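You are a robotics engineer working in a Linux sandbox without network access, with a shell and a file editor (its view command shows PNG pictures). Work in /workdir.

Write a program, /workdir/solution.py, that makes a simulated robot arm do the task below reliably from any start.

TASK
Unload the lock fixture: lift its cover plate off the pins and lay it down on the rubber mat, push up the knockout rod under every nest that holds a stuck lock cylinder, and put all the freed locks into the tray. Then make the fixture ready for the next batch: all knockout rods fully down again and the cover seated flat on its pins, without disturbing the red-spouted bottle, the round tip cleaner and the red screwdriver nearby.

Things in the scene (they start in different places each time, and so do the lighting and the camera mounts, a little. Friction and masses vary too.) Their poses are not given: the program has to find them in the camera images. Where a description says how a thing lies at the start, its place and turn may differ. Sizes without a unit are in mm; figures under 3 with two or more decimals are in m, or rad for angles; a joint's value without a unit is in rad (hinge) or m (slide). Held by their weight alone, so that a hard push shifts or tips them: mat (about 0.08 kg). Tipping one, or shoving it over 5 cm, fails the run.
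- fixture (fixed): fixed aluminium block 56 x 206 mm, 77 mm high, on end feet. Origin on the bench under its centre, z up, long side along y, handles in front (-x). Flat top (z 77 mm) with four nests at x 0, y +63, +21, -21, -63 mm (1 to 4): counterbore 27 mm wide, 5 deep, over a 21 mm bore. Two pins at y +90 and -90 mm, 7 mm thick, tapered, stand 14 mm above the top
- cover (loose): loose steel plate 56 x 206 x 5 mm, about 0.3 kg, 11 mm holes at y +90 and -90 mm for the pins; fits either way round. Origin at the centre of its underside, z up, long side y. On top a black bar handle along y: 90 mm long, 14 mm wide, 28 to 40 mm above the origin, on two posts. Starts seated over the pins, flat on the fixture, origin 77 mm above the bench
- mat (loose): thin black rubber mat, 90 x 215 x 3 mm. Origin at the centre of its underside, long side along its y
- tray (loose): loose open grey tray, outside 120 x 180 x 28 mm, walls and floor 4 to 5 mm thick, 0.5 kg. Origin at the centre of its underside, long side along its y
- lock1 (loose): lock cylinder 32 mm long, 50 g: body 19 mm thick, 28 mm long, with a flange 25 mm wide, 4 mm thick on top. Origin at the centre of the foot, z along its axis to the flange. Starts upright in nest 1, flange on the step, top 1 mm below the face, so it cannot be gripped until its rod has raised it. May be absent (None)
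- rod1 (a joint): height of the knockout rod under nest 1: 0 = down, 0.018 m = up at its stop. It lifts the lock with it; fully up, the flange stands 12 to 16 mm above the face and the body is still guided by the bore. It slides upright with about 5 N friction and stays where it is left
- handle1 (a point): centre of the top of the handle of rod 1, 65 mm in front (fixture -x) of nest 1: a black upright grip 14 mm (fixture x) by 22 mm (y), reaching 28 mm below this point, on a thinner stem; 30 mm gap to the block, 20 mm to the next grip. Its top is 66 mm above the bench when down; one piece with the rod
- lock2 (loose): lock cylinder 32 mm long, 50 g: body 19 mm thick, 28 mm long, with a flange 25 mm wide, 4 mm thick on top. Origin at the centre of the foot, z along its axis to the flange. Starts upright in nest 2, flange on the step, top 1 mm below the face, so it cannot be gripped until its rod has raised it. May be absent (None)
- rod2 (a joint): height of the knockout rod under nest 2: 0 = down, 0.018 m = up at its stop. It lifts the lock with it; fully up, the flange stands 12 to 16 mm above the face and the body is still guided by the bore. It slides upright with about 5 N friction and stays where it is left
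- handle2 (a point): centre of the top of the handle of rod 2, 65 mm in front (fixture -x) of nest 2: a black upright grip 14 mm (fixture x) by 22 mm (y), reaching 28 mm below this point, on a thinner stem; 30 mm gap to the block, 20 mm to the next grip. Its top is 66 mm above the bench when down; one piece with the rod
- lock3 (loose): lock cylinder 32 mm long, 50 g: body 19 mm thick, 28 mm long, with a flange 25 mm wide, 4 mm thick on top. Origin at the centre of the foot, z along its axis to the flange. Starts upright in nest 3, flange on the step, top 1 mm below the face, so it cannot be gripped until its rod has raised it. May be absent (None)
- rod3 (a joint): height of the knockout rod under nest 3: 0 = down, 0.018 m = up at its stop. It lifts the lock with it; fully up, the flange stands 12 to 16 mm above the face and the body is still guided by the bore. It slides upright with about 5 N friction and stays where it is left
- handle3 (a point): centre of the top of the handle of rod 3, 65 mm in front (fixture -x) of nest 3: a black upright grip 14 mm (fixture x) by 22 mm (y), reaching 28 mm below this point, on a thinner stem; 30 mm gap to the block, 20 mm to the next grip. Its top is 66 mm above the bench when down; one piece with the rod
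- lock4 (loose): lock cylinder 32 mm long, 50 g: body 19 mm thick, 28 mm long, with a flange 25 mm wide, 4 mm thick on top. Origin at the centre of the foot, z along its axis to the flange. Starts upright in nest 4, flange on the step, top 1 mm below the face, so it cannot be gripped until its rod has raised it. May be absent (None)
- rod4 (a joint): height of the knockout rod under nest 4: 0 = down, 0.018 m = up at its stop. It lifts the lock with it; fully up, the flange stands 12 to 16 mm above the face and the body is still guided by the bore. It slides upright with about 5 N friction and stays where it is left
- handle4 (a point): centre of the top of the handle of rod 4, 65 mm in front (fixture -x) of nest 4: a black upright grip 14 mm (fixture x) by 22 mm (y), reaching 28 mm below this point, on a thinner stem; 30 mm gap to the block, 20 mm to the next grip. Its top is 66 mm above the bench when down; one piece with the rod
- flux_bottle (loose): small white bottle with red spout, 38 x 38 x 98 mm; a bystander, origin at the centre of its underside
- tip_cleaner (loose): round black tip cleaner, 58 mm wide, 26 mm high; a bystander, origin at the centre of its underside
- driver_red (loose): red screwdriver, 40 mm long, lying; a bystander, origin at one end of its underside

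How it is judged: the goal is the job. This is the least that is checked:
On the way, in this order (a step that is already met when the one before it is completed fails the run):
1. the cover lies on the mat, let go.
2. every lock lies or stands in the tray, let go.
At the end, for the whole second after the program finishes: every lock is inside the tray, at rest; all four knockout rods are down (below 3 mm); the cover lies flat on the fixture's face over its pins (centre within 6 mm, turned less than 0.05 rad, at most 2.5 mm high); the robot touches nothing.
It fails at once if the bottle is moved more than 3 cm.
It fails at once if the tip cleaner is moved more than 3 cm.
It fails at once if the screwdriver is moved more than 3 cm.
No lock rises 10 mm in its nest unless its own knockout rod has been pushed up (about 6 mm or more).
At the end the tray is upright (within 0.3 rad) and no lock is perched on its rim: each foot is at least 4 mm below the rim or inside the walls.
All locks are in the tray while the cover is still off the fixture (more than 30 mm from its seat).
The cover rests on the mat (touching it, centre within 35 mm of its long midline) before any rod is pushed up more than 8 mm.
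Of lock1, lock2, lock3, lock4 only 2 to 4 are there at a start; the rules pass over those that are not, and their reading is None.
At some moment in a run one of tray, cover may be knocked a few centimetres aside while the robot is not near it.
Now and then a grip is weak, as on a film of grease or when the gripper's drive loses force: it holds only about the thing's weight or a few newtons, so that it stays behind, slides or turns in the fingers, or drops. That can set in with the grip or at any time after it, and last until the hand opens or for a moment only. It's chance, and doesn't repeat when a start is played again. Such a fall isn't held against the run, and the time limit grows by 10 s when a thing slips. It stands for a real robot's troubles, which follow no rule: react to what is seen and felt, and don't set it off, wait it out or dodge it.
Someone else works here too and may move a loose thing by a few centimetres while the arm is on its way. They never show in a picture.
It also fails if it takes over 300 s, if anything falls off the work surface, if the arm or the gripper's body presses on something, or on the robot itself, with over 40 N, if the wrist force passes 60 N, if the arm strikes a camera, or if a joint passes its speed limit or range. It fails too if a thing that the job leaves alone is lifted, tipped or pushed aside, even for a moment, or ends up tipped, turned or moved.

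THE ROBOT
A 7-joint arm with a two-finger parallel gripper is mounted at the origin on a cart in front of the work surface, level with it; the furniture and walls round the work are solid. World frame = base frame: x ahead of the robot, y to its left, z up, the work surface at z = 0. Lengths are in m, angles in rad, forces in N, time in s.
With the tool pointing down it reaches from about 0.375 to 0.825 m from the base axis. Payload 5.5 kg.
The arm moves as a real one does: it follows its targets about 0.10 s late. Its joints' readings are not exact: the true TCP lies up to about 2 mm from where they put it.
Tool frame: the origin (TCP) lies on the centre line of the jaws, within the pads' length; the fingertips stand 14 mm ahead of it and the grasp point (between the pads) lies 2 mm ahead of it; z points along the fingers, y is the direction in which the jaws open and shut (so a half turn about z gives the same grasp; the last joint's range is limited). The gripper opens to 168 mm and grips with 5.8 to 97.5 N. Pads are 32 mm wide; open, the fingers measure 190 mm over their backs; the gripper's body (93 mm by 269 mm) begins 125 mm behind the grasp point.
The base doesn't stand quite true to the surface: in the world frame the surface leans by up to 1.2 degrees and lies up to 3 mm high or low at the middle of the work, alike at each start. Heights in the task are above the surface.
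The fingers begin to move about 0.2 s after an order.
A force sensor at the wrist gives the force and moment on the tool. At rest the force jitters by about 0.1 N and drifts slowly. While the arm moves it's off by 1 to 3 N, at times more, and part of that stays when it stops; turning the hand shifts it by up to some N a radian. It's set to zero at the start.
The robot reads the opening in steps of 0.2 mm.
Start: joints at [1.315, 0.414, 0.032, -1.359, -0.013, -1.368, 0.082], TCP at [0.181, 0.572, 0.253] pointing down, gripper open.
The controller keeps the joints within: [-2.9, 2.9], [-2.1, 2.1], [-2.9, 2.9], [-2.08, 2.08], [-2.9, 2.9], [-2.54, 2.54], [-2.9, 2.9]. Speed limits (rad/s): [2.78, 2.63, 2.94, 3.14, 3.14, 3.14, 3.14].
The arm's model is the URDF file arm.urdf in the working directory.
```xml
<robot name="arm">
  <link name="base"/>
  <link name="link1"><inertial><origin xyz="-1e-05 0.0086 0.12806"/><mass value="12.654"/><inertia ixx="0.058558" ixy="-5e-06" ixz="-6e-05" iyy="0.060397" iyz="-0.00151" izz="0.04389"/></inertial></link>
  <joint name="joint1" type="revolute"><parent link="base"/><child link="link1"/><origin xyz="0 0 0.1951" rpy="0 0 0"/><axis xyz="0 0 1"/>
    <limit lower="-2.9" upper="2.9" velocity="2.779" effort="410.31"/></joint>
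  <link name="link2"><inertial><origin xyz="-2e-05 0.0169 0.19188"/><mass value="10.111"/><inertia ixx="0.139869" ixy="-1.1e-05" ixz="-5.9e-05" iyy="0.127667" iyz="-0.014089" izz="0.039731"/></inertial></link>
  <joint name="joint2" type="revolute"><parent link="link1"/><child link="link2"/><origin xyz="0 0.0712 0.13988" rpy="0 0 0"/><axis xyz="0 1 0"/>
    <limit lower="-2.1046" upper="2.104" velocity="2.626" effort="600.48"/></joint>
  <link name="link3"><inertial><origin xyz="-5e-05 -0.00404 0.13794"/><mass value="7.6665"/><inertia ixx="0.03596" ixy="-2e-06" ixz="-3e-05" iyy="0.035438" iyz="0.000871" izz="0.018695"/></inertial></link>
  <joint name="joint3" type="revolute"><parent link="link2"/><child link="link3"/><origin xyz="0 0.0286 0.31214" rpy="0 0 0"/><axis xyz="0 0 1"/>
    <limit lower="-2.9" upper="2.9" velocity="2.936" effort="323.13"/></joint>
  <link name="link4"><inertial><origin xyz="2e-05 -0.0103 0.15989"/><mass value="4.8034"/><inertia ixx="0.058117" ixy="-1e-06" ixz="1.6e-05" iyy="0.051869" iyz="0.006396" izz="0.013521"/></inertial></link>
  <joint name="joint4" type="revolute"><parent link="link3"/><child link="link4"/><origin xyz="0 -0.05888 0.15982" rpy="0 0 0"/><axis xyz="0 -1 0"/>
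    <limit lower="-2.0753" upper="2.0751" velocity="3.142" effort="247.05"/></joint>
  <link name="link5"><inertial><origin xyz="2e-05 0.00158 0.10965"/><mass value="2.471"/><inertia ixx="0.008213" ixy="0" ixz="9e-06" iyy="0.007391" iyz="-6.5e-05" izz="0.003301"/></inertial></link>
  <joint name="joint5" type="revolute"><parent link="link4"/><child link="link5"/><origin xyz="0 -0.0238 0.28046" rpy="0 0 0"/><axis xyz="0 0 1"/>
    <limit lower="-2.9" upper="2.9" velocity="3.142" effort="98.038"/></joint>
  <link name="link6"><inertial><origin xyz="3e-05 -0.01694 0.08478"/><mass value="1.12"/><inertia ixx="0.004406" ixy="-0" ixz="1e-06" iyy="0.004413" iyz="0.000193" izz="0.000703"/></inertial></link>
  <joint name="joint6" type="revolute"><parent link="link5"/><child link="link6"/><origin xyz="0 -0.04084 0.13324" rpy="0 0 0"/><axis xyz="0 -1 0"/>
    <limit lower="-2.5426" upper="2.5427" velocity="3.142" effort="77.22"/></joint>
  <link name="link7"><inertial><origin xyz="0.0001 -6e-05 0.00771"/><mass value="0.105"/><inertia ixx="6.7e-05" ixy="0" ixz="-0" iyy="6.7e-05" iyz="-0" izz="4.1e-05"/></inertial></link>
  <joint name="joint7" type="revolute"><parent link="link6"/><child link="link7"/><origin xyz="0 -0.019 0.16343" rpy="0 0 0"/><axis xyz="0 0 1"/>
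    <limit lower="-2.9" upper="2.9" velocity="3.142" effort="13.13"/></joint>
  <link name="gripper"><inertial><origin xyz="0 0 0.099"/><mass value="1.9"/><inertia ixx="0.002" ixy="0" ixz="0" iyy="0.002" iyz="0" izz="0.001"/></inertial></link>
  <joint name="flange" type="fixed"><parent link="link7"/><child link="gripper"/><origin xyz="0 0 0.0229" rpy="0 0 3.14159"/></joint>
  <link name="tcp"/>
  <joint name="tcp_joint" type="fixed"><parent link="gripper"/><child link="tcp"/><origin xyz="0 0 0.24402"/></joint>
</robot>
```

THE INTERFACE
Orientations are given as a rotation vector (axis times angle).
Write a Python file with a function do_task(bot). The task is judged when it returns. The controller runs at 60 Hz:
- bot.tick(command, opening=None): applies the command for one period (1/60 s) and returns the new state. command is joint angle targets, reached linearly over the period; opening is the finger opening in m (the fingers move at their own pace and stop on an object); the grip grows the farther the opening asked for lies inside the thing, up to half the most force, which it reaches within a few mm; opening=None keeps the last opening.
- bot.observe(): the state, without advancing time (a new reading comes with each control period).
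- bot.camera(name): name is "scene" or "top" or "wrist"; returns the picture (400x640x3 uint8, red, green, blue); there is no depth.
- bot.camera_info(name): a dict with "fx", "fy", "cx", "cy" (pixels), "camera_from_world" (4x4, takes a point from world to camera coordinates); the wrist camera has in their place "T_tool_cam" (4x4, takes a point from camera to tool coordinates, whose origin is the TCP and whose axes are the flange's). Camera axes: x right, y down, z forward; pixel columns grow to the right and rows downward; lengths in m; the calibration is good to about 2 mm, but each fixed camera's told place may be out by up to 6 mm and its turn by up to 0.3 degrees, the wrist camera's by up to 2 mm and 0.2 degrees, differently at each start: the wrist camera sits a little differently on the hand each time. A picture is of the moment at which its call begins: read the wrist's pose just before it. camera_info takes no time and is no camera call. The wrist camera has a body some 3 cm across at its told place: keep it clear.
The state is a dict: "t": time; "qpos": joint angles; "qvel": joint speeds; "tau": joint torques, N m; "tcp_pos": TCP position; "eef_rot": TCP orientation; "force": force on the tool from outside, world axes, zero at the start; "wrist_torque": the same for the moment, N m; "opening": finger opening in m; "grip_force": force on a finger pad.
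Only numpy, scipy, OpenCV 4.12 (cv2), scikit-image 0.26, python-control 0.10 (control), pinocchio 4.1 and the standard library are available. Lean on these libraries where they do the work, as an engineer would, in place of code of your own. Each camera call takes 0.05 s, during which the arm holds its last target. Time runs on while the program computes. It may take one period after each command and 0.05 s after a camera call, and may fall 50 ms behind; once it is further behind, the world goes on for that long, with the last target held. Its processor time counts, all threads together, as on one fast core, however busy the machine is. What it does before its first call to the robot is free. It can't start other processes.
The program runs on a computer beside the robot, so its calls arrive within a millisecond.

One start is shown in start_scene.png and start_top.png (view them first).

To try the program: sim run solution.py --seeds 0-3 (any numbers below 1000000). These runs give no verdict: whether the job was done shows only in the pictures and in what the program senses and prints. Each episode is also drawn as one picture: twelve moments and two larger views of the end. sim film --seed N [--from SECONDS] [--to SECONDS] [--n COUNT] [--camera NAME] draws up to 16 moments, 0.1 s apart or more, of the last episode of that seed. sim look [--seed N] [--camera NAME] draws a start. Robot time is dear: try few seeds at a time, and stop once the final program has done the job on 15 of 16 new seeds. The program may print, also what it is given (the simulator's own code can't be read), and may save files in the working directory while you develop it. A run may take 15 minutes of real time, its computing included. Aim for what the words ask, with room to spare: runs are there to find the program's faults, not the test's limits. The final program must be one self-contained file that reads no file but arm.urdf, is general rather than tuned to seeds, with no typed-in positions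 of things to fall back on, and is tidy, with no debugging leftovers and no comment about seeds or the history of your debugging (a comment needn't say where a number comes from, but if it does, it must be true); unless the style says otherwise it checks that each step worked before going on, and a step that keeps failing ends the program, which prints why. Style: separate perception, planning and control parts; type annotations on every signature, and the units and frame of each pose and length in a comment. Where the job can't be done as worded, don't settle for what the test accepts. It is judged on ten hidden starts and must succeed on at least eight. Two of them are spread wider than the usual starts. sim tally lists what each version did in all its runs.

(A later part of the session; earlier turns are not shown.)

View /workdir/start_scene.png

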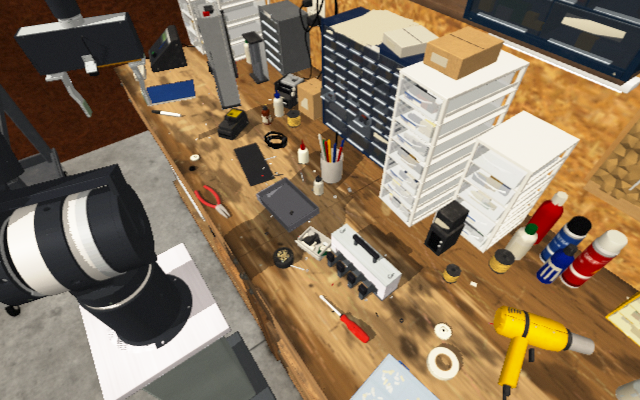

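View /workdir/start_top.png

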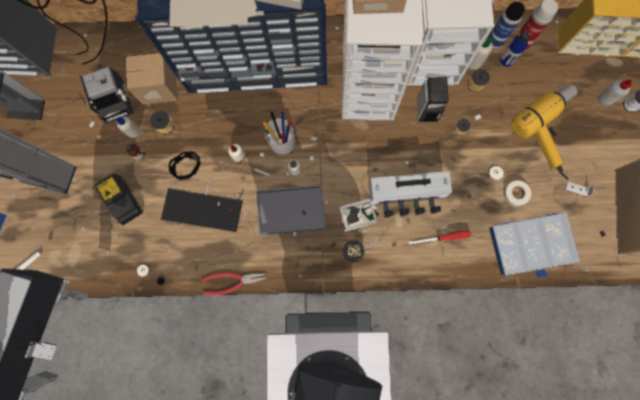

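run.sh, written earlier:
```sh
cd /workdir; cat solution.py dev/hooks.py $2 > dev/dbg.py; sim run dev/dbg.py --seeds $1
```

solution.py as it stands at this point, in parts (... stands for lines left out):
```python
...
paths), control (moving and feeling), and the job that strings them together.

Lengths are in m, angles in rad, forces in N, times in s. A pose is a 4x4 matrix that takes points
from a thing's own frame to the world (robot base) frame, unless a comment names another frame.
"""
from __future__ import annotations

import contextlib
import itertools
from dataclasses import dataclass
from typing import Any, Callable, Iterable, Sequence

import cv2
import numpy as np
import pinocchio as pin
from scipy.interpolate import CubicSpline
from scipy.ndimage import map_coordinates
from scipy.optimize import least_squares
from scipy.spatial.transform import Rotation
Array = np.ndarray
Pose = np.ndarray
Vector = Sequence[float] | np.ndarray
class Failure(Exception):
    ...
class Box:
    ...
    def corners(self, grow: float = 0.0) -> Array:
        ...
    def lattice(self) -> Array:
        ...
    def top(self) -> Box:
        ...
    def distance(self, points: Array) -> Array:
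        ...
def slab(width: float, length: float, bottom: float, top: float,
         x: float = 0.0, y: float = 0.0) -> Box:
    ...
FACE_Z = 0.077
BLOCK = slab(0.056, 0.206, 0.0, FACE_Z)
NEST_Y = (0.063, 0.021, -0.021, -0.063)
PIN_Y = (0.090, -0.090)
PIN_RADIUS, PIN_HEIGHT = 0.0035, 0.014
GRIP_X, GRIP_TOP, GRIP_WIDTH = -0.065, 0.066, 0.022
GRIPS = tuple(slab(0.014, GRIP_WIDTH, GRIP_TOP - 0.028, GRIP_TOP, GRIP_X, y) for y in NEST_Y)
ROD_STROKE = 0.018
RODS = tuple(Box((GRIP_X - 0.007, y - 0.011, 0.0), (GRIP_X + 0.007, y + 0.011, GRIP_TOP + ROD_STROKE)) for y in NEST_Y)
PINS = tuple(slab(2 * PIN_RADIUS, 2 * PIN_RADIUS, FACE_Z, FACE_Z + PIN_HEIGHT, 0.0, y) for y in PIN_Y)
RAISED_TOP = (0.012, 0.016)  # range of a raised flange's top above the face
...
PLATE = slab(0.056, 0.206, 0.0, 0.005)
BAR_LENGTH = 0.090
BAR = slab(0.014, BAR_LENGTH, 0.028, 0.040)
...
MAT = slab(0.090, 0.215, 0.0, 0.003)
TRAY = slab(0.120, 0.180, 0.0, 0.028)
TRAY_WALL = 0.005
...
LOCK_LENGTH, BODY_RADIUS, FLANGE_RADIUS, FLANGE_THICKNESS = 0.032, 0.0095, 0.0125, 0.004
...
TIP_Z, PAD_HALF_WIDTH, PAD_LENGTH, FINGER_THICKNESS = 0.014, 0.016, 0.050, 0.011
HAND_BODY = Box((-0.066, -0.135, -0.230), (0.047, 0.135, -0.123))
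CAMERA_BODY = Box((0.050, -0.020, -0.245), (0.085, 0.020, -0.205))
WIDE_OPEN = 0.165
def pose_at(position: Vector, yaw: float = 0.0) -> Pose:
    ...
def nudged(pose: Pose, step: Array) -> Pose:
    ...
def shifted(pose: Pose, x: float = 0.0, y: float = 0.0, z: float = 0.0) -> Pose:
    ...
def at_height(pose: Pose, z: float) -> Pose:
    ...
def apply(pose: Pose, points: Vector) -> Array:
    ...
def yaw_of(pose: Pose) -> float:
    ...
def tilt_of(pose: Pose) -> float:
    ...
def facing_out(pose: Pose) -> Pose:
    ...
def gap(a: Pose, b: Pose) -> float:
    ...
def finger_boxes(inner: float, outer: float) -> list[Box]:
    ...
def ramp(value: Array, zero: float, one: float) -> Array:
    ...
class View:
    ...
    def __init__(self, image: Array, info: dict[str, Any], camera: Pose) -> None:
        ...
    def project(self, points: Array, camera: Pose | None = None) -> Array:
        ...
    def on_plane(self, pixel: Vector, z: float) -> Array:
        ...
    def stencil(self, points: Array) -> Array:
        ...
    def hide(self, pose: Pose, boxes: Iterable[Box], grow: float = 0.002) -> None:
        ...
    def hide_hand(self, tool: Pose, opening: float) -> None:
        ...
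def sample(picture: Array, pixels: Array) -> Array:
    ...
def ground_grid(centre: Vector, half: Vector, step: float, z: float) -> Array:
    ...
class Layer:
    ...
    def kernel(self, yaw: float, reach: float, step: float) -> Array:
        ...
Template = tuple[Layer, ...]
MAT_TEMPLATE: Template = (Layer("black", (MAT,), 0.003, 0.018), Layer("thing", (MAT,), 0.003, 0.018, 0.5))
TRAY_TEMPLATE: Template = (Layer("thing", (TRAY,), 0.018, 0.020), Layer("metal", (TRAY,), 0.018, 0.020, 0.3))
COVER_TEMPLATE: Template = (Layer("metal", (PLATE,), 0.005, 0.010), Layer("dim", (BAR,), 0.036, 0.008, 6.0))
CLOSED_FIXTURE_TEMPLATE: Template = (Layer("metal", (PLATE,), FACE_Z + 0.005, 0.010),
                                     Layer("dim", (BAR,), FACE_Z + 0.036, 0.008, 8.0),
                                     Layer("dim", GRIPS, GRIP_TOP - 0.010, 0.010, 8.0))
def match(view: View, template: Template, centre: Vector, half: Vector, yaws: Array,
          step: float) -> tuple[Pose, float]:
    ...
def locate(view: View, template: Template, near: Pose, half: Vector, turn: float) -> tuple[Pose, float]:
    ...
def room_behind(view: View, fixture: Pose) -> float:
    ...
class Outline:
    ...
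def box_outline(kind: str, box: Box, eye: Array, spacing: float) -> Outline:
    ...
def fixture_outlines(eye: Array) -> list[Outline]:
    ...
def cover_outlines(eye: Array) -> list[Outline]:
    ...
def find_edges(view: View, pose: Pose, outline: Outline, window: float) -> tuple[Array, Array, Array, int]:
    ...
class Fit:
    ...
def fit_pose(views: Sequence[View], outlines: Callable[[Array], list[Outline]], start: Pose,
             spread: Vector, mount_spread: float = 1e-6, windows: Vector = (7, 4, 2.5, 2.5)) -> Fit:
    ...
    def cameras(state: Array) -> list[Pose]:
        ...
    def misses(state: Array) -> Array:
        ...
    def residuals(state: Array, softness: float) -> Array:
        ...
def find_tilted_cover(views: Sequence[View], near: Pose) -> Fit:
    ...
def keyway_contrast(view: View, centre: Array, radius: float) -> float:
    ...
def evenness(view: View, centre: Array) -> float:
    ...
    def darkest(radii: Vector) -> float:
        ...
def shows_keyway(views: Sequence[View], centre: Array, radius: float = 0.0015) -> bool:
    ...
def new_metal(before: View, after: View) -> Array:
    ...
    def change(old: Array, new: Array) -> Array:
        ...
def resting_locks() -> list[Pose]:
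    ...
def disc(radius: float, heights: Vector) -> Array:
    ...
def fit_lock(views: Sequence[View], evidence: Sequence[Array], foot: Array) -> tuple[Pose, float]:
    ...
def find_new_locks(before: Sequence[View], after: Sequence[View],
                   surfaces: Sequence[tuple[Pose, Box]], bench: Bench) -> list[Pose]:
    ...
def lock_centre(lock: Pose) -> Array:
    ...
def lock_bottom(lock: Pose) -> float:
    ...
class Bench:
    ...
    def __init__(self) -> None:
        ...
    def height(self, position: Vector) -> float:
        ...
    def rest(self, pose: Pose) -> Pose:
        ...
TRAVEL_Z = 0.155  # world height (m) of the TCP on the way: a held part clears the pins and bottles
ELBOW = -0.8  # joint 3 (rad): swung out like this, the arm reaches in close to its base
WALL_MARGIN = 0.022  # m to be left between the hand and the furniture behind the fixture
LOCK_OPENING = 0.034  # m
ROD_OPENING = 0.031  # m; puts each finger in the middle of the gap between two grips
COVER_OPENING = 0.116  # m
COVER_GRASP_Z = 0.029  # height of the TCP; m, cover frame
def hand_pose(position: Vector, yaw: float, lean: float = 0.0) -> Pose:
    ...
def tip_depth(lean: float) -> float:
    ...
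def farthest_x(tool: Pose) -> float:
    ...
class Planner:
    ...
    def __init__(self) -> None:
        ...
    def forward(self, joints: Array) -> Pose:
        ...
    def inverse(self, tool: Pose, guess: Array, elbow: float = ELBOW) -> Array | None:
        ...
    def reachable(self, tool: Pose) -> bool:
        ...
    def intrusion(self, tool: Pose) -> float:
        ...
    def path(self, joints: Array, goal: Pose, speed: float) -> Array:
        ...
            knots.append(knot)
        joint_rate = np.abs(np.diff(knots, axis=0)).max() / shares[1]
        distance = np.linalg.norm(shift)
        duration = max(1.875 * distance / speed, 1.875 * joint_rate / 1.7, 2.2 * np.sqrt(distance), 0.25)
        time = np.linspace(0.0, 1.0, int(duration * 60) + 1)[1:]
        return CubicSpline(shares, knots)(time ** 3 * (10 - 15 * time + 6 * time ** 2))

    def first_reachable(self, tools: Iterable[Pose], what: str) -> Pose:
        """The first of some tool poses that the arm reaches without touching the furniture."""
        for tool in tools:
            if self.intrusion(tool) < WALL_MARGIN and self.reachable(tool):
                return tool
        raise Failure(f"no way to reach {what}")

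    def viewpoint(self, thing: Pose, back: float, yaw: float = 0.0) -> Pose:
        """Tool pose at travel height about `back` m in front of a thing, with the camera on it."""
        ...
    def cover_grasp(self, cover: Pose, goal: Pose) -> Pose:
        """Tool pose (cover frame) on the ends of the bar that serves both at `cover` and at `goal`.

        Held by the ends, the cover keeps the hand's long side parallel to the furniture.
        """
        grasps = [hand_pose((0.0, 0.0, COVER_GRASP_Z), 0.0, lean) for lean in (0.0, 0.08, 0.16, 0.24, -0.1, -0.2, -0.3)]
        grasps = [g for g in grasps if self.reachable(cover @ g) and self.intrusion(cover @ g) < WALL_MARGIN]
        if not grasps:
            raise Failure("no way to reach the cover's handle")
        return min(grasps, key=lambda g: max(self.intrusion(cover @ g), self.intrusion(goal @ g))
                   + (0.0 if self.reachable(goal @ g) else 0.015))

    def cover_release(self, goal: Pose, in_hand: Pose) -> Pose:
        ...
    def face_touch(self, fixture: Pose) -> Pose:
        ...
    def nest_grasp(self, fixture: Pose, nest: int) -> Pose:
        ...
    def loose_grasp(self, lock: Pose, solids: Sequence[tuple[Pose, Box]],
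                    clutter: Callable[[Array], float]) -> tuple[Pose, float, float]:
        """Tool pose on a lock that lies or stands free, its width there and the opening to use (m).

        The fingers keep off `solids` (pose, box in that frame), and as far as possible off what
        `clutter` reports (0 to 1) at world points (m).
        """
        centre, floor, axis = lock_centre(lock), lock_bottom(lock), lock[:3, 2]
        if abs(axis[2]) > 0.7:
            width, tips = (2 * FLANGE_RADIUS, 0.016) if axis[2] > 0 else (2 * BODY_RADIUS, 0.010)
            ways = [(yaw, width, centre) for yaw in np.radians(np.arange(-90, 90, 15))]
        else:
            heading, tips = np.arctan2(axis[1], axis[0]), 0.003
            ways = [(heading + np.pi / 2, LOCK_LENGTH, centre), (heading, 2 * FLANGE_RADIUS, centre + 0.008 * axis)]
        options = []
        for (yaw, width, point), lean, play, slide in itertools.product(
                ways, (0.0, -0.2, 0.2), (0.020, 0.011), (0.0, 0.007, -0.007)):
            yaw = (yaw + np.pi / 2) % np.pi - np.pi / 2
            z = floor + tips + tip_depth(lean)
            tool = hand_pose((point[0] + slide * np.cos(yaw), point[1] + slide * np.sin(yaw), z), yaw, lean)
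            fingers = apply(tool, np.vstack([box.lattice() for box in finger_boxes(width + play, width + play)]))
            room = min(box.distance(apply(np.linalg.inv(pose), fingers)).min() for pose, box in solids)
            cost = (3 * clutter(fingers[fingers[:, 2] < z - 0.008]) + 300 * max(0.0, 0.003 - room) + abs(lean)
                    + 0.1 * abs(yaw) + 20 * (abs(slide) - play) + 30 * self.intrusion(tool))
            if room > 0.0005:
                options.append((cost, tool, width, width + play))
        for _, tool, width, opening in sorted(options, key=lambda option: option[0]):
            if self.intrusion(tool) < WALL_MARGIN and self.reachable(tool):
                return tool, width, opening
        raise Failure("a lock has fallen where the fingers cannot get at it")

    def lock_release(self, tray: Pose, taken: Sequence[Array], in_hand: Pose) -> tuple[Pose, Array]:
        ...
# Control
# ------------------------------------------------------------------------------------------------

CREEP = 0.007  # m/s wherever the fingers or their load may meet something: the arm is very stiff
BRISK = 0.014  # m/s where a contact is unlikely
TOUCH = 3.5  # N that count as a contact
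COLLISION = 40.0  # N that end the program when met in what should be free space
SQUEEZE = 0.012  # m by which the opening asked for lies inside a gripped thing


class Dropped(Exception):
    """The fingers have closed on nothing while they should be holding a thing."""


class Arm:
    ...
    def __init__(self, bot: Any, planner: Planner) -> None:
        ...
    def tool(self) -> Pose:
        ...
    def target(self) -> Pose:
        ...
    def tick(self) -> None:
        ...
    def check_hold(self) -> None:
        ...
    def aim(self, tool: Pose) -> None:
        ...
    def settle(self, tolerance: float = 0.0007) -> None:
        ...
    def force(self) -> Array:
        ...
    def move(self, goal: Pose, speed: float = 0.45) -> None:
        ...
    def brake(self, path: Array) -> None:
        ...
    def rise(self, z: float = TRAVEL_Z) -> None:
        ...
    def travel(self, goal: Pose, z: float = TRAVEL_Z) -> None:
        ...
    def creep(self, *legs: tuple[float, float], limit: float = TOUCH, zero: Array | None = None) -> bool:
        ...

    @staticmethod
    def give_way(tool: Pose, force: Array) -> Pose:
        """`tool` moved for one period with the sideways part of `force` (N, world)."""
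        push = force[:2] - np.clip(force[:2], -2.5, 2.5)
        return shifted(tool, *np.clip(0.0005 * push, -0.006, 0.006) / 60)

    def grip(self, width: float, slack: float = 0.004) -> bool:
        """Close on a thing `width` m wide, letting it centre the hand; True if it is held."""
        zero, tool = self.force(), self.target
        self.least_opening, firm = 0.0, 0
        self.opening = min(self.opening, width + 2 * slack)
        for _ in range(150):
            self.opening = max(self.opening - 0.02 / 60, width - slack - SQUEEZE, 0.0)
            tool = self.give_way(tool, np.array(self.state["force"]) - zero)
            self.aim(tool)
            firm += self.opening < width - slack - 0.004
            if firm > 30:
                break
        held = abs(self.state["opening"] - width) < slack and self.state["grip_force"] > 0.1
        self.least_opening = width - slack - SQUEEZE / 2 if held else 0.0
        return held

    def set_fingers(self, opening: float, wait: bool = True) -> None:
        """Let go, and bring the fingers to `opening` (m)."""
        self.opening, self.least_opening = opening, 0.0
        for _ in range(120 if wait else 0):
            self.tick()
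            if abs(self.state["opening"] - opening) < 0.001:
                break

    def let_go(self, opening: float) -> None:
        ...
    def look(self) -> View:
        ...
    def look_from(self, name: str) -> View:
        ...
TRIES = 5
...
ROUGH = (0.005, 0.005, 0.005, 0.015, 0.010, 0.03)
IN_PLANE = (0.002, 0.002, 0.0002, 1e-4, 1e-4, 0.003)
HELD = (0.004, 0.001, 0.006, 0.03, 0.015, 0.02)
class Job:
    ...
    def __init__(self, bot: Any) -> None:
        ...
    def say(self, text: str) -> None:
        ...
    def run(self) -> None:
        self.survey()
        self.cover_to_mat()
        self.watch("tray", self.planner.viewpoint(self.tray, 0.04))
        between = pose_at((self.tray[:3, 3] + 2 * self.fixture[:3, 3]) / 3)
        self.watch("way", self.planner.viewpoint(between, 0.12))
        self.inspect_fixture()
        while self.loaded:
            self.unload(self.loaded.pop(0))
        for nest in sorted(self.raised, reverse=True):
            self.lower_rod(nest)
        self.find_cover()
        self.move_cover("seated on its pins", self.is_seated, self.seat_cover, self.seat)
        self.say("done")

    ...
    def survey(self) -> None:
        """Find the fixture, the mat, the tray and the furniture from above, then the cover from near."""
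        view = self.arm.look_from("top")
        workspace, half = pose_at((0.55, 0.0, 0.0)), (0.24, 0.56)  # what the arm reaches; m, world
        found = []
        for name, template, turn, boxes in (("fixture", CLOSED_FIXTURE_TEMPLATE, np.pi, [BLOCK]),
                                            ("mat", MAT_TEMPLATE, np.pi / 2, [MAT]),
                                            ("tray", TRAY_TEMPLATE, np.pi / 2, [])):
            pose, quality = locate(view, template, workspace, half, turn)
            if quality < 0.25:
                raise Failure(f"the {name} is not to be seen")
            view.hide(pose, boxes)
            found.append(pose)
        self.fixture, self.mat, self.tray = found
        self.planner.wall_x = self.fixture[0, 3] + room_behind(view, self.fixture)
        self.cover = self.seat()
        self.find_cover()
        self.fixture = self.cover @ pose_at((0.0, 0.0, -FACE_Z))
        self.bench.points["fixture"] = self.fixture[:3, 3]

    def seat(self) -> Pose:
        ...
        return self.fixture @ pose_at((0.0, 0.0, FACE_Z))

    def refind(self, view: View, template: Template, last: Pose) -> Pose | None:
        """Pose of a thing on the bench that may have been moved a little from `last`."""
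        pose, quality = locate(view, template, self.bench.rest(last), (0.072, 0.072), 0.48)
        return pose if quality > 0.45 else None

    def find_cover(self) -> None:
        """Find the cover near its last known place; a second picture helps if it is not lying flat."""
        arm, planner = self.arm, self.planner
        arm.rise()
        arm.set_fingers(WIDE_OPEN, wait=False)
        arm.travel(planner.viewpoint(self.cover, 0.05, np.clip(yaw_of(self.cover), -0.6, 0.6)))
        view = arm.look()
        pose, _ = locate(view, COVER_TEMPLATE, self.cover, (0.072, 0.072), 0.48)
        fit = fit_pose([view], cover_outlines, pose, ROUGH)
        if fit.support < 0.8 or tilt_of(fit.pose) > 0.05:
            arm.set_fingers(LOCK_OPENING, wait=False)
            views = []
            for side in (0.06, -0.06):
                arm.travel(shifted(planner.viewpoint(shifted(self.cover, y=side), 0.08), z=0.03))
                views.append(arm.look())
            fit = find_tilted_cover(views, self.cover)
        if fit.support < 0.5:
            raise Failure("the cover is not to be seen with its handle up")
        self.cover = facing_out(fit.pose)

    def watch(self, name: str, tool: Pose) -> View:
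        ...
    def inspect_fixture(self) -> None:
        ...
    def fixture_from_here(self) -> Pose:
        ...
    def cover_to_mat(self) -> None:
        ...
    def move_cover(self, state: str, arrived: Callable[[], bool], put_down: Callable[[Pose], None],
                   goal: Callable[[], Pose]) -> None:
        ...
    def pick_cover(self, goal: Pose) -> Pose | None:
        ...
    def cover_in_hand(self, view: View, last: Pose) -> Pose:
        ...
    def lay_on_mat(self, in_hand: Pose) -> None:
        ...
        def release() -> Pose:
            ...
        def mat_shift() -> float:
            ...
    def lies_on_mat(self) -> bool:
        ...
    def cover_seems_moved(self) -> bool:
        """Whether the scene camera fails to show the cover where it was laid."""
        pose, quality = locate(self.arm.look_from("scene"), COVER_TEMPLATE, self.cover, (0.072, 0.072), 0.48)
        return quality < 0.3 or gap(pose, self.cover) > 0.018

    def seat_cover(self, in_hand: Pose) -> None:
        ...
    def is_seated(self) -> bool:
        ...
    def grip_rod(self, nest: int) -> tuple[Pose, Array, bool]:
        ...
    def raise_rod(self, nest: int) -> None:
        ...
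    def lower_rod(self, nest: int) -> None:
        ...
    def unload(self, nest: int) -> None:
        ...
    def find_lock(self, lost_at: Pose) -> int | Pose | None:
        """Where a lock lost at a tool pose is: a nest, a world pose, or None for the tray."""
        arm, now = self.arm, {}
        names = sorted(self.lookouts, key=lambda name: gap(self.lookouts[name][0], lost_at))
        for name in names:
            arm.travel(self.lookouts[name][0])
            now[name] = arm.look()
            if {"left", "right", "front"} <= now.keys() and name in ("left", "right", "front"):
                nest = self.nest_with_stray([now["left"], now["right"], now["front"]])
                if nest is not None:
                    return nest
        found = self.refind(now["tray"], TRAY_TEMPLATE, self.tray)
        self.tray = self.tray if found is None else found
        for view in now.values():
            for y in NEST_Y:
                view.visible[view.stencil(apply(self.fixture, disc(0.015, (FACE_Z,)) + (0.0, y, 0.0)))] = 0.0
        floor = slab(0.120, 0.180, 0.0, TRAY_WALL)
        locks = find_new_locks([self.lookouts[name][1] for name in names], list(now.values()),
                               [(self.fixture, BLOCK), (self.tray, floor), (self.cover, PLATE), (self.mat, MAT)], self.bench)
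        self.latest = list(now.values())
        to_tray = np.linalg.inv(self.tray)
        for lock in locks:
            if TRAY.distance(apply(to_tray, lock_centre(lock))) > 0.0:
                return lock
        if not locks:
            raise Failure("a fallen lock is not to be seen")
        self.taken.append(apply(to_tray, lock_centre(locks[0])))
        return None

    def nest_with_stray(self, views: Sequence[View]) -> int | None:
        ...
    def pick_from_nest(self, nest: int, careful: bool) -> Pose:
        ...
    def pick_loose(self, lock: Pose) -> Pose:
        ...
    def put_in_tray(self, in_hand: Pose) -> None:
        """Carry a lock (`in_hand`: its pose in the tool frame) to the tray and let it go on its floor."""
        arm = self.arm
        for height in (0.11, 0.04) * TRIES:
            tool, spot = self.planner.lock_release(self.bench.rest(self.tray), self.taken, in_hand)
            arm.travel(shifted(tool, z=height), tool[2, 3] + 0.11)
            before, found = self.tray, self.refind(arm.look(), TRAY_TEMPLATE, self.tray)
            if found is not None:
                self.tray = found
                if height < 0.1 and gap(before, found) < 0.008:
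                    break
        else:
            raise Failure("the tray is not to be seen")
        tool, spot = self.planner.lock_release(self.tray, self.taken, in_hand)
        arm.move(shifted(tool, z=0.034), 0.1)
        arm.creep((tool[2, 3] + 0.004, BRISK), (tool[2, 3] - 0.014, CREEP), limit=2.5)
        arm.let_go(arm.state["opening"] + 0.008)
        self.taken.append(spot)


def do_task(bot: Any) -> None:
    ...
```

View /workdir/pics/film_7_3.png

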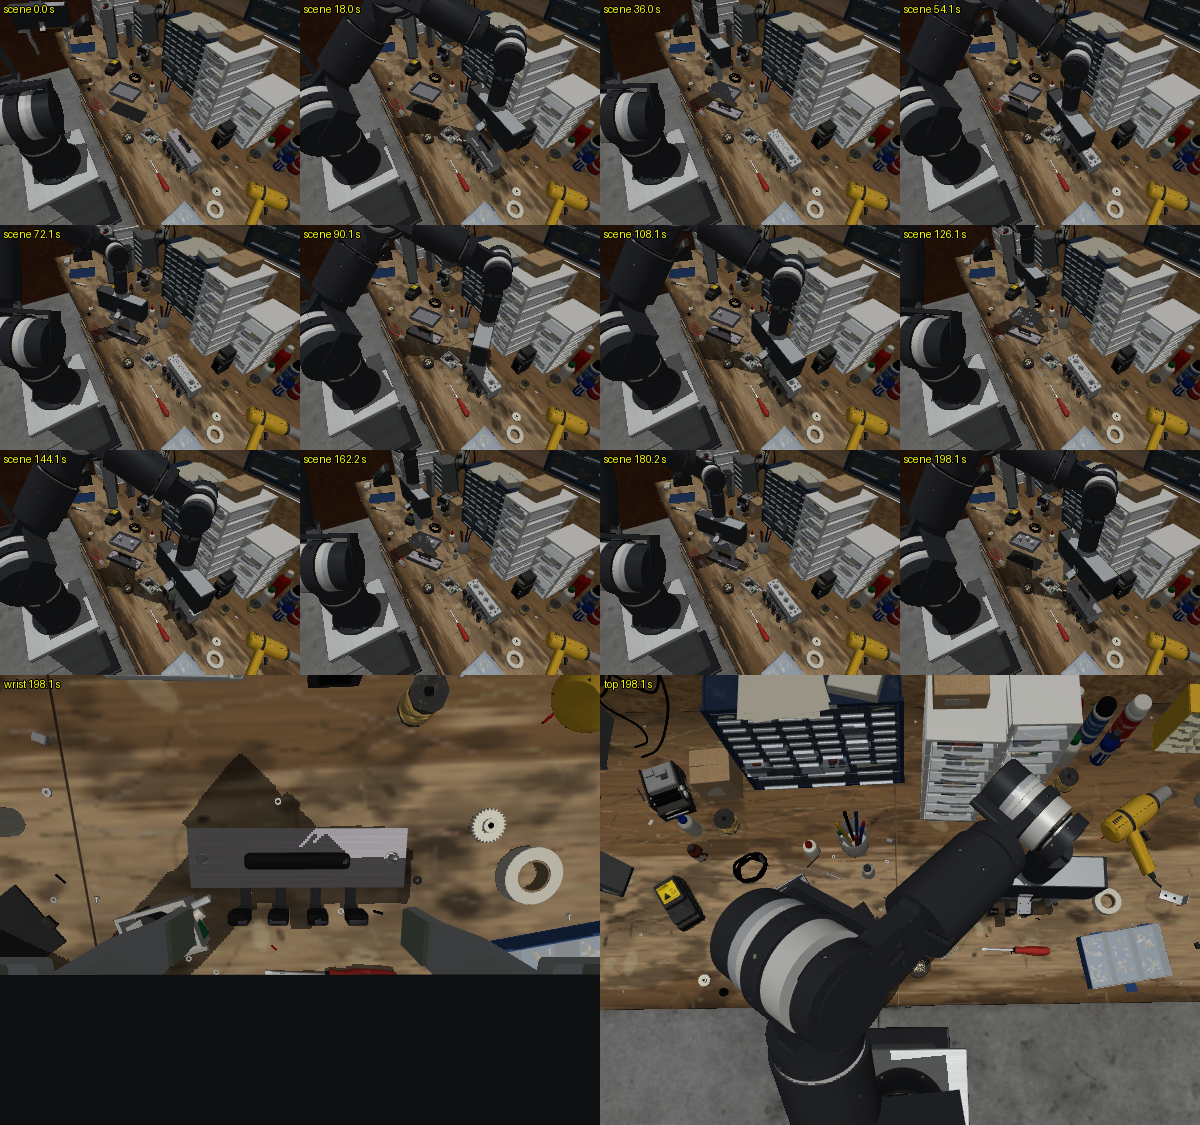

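```bash
cd /workdir; python - <<'E'
s=open('solution.py').read()
def rep(a,b):
    global s
    assert s.count(a)==1,(s.count(a),a); s=s.replace(a,b)
def between(a,b,new):
    global s
    assert s.count(a)==1,(s.count(a),a); i=s.index(a); j=s.index(b,i); s=s[:i]+new+s[j:]
between('    def grip(self','    def set_fingers','''    def squeeze(self, width: float, slack: float) -> None:
        """Close the fingers slowly to well inside `width` less `slack` (m), letting the thing centre the hand."""
        zero, tool = self.force(), self.target
        start, firm = min(self.opening, width + 2 * slack), width - slack - 0.004
        for i in range(int((start - firm) / 0.02 * 60) + 30):
            self.opening = max(start - 0.02 * i / 60, width - slack - SQUEEZE, 0.0)
            tool = self.give_way(tool, np.array(self.state["force"]) - zero)
            self.aim(tool)

    def grip(self, width: float, slack: float = 0.004) -> bool:
        """Grip a thing `width` (give or take `slack`) m wide, anew if the pads press weakly; True if held."""
        before, self.least_opening = self.opening, 0.0
        for retry in range(3):
            if retry:
                self.set_fingers(before)
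            self.squeeze(width, slack)
            if abs(self.state["opening"] - width) > slack:
                return False
            if self.state["grip_force"] > FIRM:
                self.least_opening = max(width - slack - SQUEEZE / 2, 0.005)
                return True
        return False

''')
rep('''SQUEEZE = 0.012''','''FIRM = 15.0  # N on a pad that make a good grip
SQUEEZE = 0.012''')
rep('''TRIES = 5
''','''TRIES = 5
STRAY = (0.12, 0.12)  # how far a loose thing is looked for from where it was; m along world x and y
STRAY_TURN = 0.56  # the same for its turn, rad
''')
rep('self.bench.rest(last), (0.072, 0.072), 0.48)','self.bench.rest(last), STRAY, STRAY_TURN)')
rep('''locate(self.arm.look_from("scene"), COVER_TEMPLATE, self.cover, (0.072, 0.072), 0.48)''','''locate(self.arm.look_from("scene"), COVER_TEMPLATE, self.cover, STRAY, STRAY_TURN)''')
rep('''        arm.travel(planner.viewpoint(self.cover, 0.05, np.clip(yaw_of(self.cover), -0.6, 0.6)))
        view = arm.look()
        pose, _ = locate(view, COVER_TEMPLATE, self.cover, (0.072, 0.072), 0.48)
        fit = fit_pose([view], cover_outlines, pose, ROUGH)
''','''        for _ in range(2):
            arm.travel(planner.viewpoint(self.cover, 0.05, np.clip(yaw_of(self.cover), -0.6, 0.6)))
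            view = arm.look()
            pose, quality = locate(view, COVER_TEMPLATE, self.cover, STRAY, STRAY_TURN)
            if quality < 0.45 or gap(pose, self.cover) < 0.025:
                break
            self.cover = facing_out(pose)
        fit = fit_pose([view], cover_outlines, pose, ROUGH)
''')
rep('''    def find_cover(self)''','''    def refind_tray(self, view: View) -> float:
        """Update the tray's pose from a picture; returns how far (m) it has moved, infinity if unseen."""
        view.hide(self.mat, [MAT])
        before, found = self.tray, self.refind(view, TRAY_TEMPLATE, self.tray)
        self.tray = before if found is None else found
        return np.inf if found is None else gap(before, found)

    def find_cover(self)''')
rep('''        found = self.refind(now["tray"], TRAY_TEMPLATE, self.tray)
        self.tray = self.tray if found is None else found
        for view in now.values():
''','''        self.refind_tray(copy.deepcopy(now["tray"]))
        cover, quality = max((locate(now[name], COVER_TEMPLATE, self.cover, STRAY, STRAY_TURN) for name in ("tray", "way")),
                             key=lambda found: found[1])
        cover_moved = quality > 0.45 and gap(cover, self.cover) > 0.006
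        self.cover = facing_out(cover) if cover_moved else self.cover
        for view in now.values():
            view.hide(self.cover, [PLATE] if cover_moved else [], 0.004)
''')
rep('import contextlib\n','import contextlib\nimport copy\n')
between('        for height in (0.11, 0.04) * TRIES:','''        else:
            raise Failure("the tray''','''
        def release() -> tuple[Pose, Array]:
            return self.planner.lock_release(self.bench.rest(self.tray), self.taken, in_hand)

        for _ in range(TRIES):
            arm.travel(at_height(release()[0], TRAVEL_Z))
            moved = self.refind_tray(arm.look())
            if moved > 0.02:
                arm.travel(self.planner.viewpoint(self.tray, 0.09))
                moved = self.refind_tray(arm.look())
            if moved < np.inf:
                arm.travel(shifted(release()[0], z=0.046))
                if self.refind_tray(arm.look()) < 0.008:
                    break
''')
rep('''        tool, spot = self.planner.lock_release(self.tray, self.taken, in_hand)
''','''        tool, spot = release()
''')
rep('''        self.find_cover()
        self.move_cover("seated''','''        self.find_cover()
        if not self.planner.serves(self.seat() @ self.planner.cover_grasp(self.cover, self.seat())):
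            self.cover_to_mat()
        self.move_cover("seated''')
rep('''    def first_reachable(self, tools: Iterable[Pose], what: str) -> Pose:
        """The first of some tool poses that the arm reaches without touching the furniture."""
        for tool in tools:
            if self.intrusion(tool) < WALL_MARGIN and self.reachable(tool):''','''    def serves(self, tool: Pose) -> bool:
        """Whether the arm reaches a tool pose without touching the furniture."""
        return self.intrusion(tool) < WALL_MARGIN - 0.005 and self.reachable(tool)

    def first_reachable(self, tools: Iterable[Pose], what: str) -> Pose:
        """The first of some tool poses that `serves`."""
        for tool in tools:
            if self.serves(tool):''')
rep('if self.reachable(cover @ g) and self.intrusion(cover @ g) < WALL_MARGIN]','if self.serves(cover @ g)]')
rep('            if self.intrusion(tool) < WALL_MARGIN and self.reachable(tool):','            if self.serves(tool):')
open('solution.py','w').write(s)
E
cat > dev/inj_lock.py <<'E'
import random
ST={'n':0,'left':0,'armed':False}
_pn=Job.pick_from_nest
def pfn(s,nest,careful):
    r=_pn(s,nest,careful)
    if not careful:
        ST['y']=s.arm.tool[1,3]+[.10,.25,.01,.17][(ST['n']+OFF)%4]*(s.tray[1,3]-s.arm.tool[1,3])/.33; ST['armed']=True; ST['n']+=1
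    return r
Job.pick_from_nest=pfn
OFF=0
def inject(s):
    if ST['armed'] and s.state['tcp_pos'][1]>ST['y']-.04:
        ST['armed']=False; ST['left']=8; ST['o']=s.opening; s.opening=.032; dbg('INJECT',s.state['tcp_pos'])
    elif ST['left']:
        ST['left']-=1
        if not ST['left']: s.opening=ST['o']
E
mv dev/logs/*.txt dev/old/; bash dev/run.sh 5-6 dev/inj_lock.py; grep -hE "SAY|INJ|fit_lock|grip" dev/logs/*.txt | cut -c1-170
```

```text
seed 5: ran (270.32 s, 17.32 s of it while the program computed)
  peaks (forces smoothed over 0.04 s; joint_speed as a share of its limit): {'wrist_N': 33.42, 'joint_speed': 0.54}; upsets: ['cover knocked at 61.9 s']
  printed:
      23.9 s  the cover is on the mat
      33.5 s  locks in nests [1, 2, 3, 4]
      55.8 s  lock 1 is not in the fingers
      89.7 s  lock 1 is in the tray
     110.1 s  lock 2 is not in the fingers
     124.1 s  lock 2 is in the tray
     143.5 s  lock 3 is not in the fingers
     170.9 s  lock 3 is in the tray
     191.6 s  lock 4 is not in the fingers
     229.6 s  lock 4 is in the tray
     235.9 s  rod 4 is down
     239.7 s  rod 3 is down
     243.6 s  rod 2 is down
     247.5 s  rod 1 is down
     268.0 s  the cover is seated on its pins
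     268.0 s  done
    log 2217126_32179
seed 6: ran (260.86 s, 16.04 s of it while the program computed)
  peaks (forces smoothed over 0.04 s; joint_speed as a share of its limit): {'wrist_N': 22.84, 'joint_speed': 0.54}; upsets: ['tray knocked at 21.8 s']
  printed:
      12.3 s  the cover has slipped out of the fingers
      34.7 s  the cover is on the mat
      44.6 s  locks in nests [1, 3, 4]
      66.9 s  lock 1 is not in the fingers
     105.4 s  lock 1 is in the tray
     127.3 s  lock 3 is not in the fingers
     164.2 s  lock 3 is in the tray
     183.9 s  lock 4 is not in the fingers
     223.0 s  lock 4 is in the tray
     229.8 s  rod 4 is down
     233.7 s  rod 3 is down
     237.7 s  rod 1 is down
     258.9 s  the cover is seated on its pins
     258.9 s  done
    log 2217610_32179
seed 5 drawn, picture: /workdir/pics/film_9_5.png
seed 6 drawn, picture: /workdir/pics/film_9_6.png
2 run
  10.4 grip True (609.4 -244.0 108.7 | -0.170 -0.006 -3.138) moved [0. 0. 0.] Fmax [0.8 0.9 0.5] open 89.4 f 48.8
  23.9 SAY the cover is on the mat
  33.5 SAY locks in nests [1, 2, 3, 4]
  43.0 grip True (554.6 -169.3 61.4 | -0.171 -0.012 -3.140) moved [ 0.1 -0.  -0.1] Fmax [0.8 2.5 6.3] open 21.7 f 48.7
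  52.5 grip True (609.8 -185.1 96.1 | 0.441 -0.012 3.136) moved [ 0.2 -0.2 -0. ] Fmax [0.4 0.5 0.6] open 23.2 f 48.7
  55.0 INJECT [ 0.5796 -0.0698  0.1542]
  55.8 SAY lock 1 is not in the fingers
  64.9 fit_lock [16, 17, 18, 19, 20] [603.7313 128.9683   1.9536] (617.6 121.0 11.5 | 2.618 1.464 0.000) axis [-0.86  0.5   0.11] 0.77
  64.9 fit_lock [16, 17, 18, 19, 20] [527.4881  68.0929  10.6338] (524.8 69.1 20.1 | 1.309 1.464 0.000) axis [0.26 0.96 0.11] 0.33
  77.8 grip True (590.9 136.4 24.2 | -0.523 0.000 3.142) moved [0.4 7.8 0.2] Fmax [ 8.3 15.9 29.7] open 22.7 f 56.5
  89.7 SAY lock 1 is in the tray
  97.2 grip True (547.9 -210.0 61.2 | -0.169 -0.012 -3.140) moved [-0.1  0.7 -0.2] Fmax [2.7 4.1 6.3] open 21.7 f 48.7
 106.2 grip True (611.9 -221.6 95.9 | -0.171 -0.013 -3.139) moved [-0.   0.4 -0.2] Fmax [0.7 0.5 0.7] open 23.2 f 48.7
 109.3 INJECT [0.4978 0.1561 0.1555]
 110.1 SAY lock 2 is not in the fingers
 119.1 fit_lock [26, 27, 28, 29, 30] [453.2463 289.0507   6.5316] (459.7 273.7 16.0 | 2.094 1.464 -0.000) axis [-0.5   0.86  0.11] 0.69
 119.1 fit_lock [26, 27, 28, 29, 30] [ 574.4617 -226.2394    2.5858] (555.5 -227.7 12.1 | 0.000 1.464 0.000) axis [0.99 0.   0.11] 0.13
 124.1 SAY lock 2 is in the tray
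 131.7 grip True (540.7 -251.9 61.2 | -0.169 -0.012 -3.140) moved [ 0.1  0.1 -0. ] Fmax [1.5 2.5 2.8] open 21.7 f 48.7
 141.1 grip True (604.8 -263.1 95.9 | -0.171 -0.013 -3.139) moved [ 0.  0. -0.] Fmax [0.6 0.5 0.5] open 23.2 f 48.8
 142.8 INJECT [ 0.6068 -0.2636  0.155 ]
 143.5 SAY lock 3 is not in the fingers
 157.8 grip True (604.8 -263.1 95.9 | -0.171 -0.013 -3.139) moved [ 0. -0. -0.] Fmax [0.8 0.5 0.5] open 23.2 f 48.8
 170.9 SAY lock 3 is in the tray
 178.6 grip True (533.5 -293.6 61.2 | -0.171 -0.012 -3.140) moved [ 0.1 -0.2  0. ] Fmax [0.9 1.1 1. ] open 21.7 f 48.8
 187.8 grip True (604.3 -300.2 97.6 | 0.616 -0.111 3.134) moved [ 0.  0. -0.] Fmax [0.3 0.3 0.7] open 23.2 f 48.7
 190.8 INJECT [ 0.5372 -0.0144  0.1552]
 191.6 SAY lock 4 is not in the fingers
 200.4 fit_lock [43, 44, 45, 46, 47] [430.8353 201.5739   1.7382] (426.7 217.0 11.2 | -1.309 1.464 -0.000) axis [ 0.26 -0.96  0.11] 0.78
 200.4 fit_lock [43, 44, 45, 46, 47] [ 575.8748 -226.1677    2.5863] (589.7 -218.2 12.1 | -2.618 1.464 0.000) axis [-0.86 -0.5   0.11] 0.14
 200.4 fit_lock [43, 44, 45, 46, 47] [ 566.6086 -269.4028    2.6605] (585.0 -259.9 12.2 | -2.618 1.464 0.000) axis [-0.86 -0.5   0.11] 0.18
 200.4 fit_lock [43, 44, 45, 46, 47] [ 560.9928 -312.8351    2.7369] (573.4 -310.2 12.2 | -2.880 1.464 0.000) axis [-0.96 -0.26  0.11] 0.19
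 200.4 fit_lock [43, 44, 45, 46, 47] [524.567   78.7139  10.6339] (527.6 106.7 20.1 | -1.571 1.464 0.000) axis [-0.   -0.99  0.11] 0.41
 200.4 fit_lock [43, 44, 45, 46, 47] [492.2636 329.6108   6.5316] (499.4 314.2 16.0 | 1.833 1.464 0.000) axis [-0.26  0.96  0.11] 0.43
 200.4 fit_lock [43, 44, 45, 46, 47] [450.4873 290.8767   6.5316] (444.8 310.8 16.0 | -1.309 1.464 -0.000) axis [ 0.26 -0.96  0.11] 0.55
 218.0 grip True (432.7 194.0 18.6 | -1.309 -0.000 3.141) moved [-0. -0.  0.] Fmax [0.7 1.1 0.3] open 23.2 f 48.7
 229.6 SAY lock 4 is in the tray
 235.9 SAY rod 4 is down
 239.7 SAY rod 3 is down
 243.6 SAY rod 2 is down
 247.5 SAY rod 1 is down
 255.8 grip True (545.4 34.0 33.4 | -0.044 -0.003 -3.141) moved [ 0. -0.  0.] Fmax [0.7 1.1 0.4] open 89.4 f 48.7
 268.0 SAY the cover is seated on its pins
 268.0 SAY done
  10.6 grip True (599.2 -276.5 110.7 | -0.128 -0.004 -3.140) moved [0. 0. 0.] Fmax [0.6 1.2 0.4] open 89.9 f 20.6
  12.3 SAY the cover has slipped out of the fingers
  20.7 grip True (598.5 -276.7 111.2 | -0.129 -0.009 3.141) moved [ 0.  0. -0.] Fmax [0.8 1.  0.5] open 89.6 f 48.8
  34.7 SAY the cover is on the mat
  44.6 SAY locks in nests [1, 3, 4]
  54.3 grip True (543.3 -204.7 61.6 | -0.129 -0.010 -3.139) moved [ 0.1 -0.1  0. ] Fmax [4.5 5.5 6.4] open 21.7 f 48.7
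  63.6 grip True (601.6 -218.5 96.2 | 0.657 -0.010 3.136) moved [ 0.  0. -0.] Fmax [0.5 0.3 0.4] open 23.2 f 48.7
  66.2 INJECT [ 0.5705 -0.0727  0.1543]
  66.9 SAY lock 1 is not in the fingers
  77.0 fit_lock [18, 19, 20, 21, 22] [591.4107 170.059    2.0865] (594.1 188.5 11.6 | -1.833 1.464 0.000) axis [-0.26 -0.96  0.11] 0.79
  77.0 fit_lock [18, 19, 20, 21, 22] [ 570.5248 -217.4239    2.4996] (564.5 -202.4 2.5 | 0.000 0.000 0.000) axis [0. 0. 1.] 0.13
  92.8 grip True (589.7 173.5 19.0 | -0.261 0.000 3.141) moved [ 0.4  0.6 -0.2] Fmax [0.5 1.8 0.7] open 32.3 f 47.9
 105.4 SAY lock 1 is in the tray
 113.7 grip True (532.6 -287.7 61.2 | -0.129 -0.010 -3.138) moved [ 0.1  0.1 -0.1] Fmax [3.  4.2 6.4] open 21.7 f 48.7
 122.9 grip True (597.3 -296.6 95.8 | -0.127 -0.011 -3.138) moved [ 0.  0. -0.] Fmax [0.5 0.9 0.4] open 23.2 f 48.7
 126.6 INJECT [0.459  0.218  0.1568]
 127.3 SAY lock 3 is not in the fingers
 137.1 fit_lock [28, 29, 30, 31, 32] [438.7933 347.2723   1.8541] (420.3 351.4 11.4 | -0.262 1.464 -0.000) axis [ 0.96 -0.26  0.11] 0.87
 137.1 fit_lock [28, 29, 30, 31, 32] [ 569.4133 -217.2637    2.4992] (563.4 -202.3 2.5 | 0.000 0.000 0.000) axis [0. 0. 1.] 0.14
 137.1 fit_lock [28, 29, 30, 31, 32] [ 554.1459 -303.5567    2.5883] (538.1 -303.6 12.1 | 0.000 1.464 0.000) axis [0.99 0.   0.11] 0.19
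 151.8 grip True (434.0 340.3 18.9 | 1.309 0.000 3.141) moved [ 0.1 -0.2  0.1] Fmax [0.5 0.4 1.4] open 32.3 f 48.0
 164.2 SAY lock 3 is in the tray
 172.6 grip True (527.2 -329.4 61.1 | -0.129 -0.010 -3.138) moved [0.1 0.1 0. ] Fmax [1.1 2.3 0.6] open 21.7 f 48.7
 181.5 grip True (598.1 -333.7 96.0 | 0.657 -0.010 3.136) moved [ 0.  0. -0.] Fmax [0.8 0.3 0.5] open 23.2 f 48.8
 183.1 INJECT [ 0.6002 -0.3341  0.155 ]
 183.9 SAY lock 4 is not in the fingers
 194.1 fit_lock [38, 39, 40, 41, 42] [ 574.4927 -326.5629   79.5819] (576.0 -328.1 111.6 | 3.142 0.000 3.142) axis [ 0.  0. -1.] 0.46
 194.1 fit_lock [38, 39, 40, 41, 42] [ 570.1744 -217.082     2.4992] (564.2 -200.6 2.5 | 0.000 0.000 0.000) axis [0. 0. 1.] 0.13
 194.1 fit_lock [38, 39, 40, 41, 42] [ 554.4745 -304.1904    2.5891] (558.6 -314.2 12.1 | -0.524 1.464 0.000) axis [ 0.86 -0.5   0.11] 0.16
 194.1 fit_lock [38, 39, 40, 41, 42] [ 554.56   -348.0611    2.6365] (572.6 -342.1 34.6 | 3.142 0.000 3.142) axis [ 0.  0. -1.] 0.42
 211.2 grip True (575.9 -328.1 103.5 | -0.524 0.000 3.141) moved [ 0.  0. -0.] Fmax [0.8 0.8 0.6] open 22.9 f 48.7
 223.0 SAY lock 4 is in the tray
 229.8 SAY rod 4 is down
 233.7 SAY rod 3 is down
 237.7 SAY rod 1 is down
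 246.2 grip True (498.1 141.3 33.7 | 0.170 -0.006 3.141) moved [0. 0. 0.] Fmax [0.9 2.1 0.9] open 89.4 f 48.8
 258.9 SAY the cover is seated on its pins
 258.9 SAY done
```

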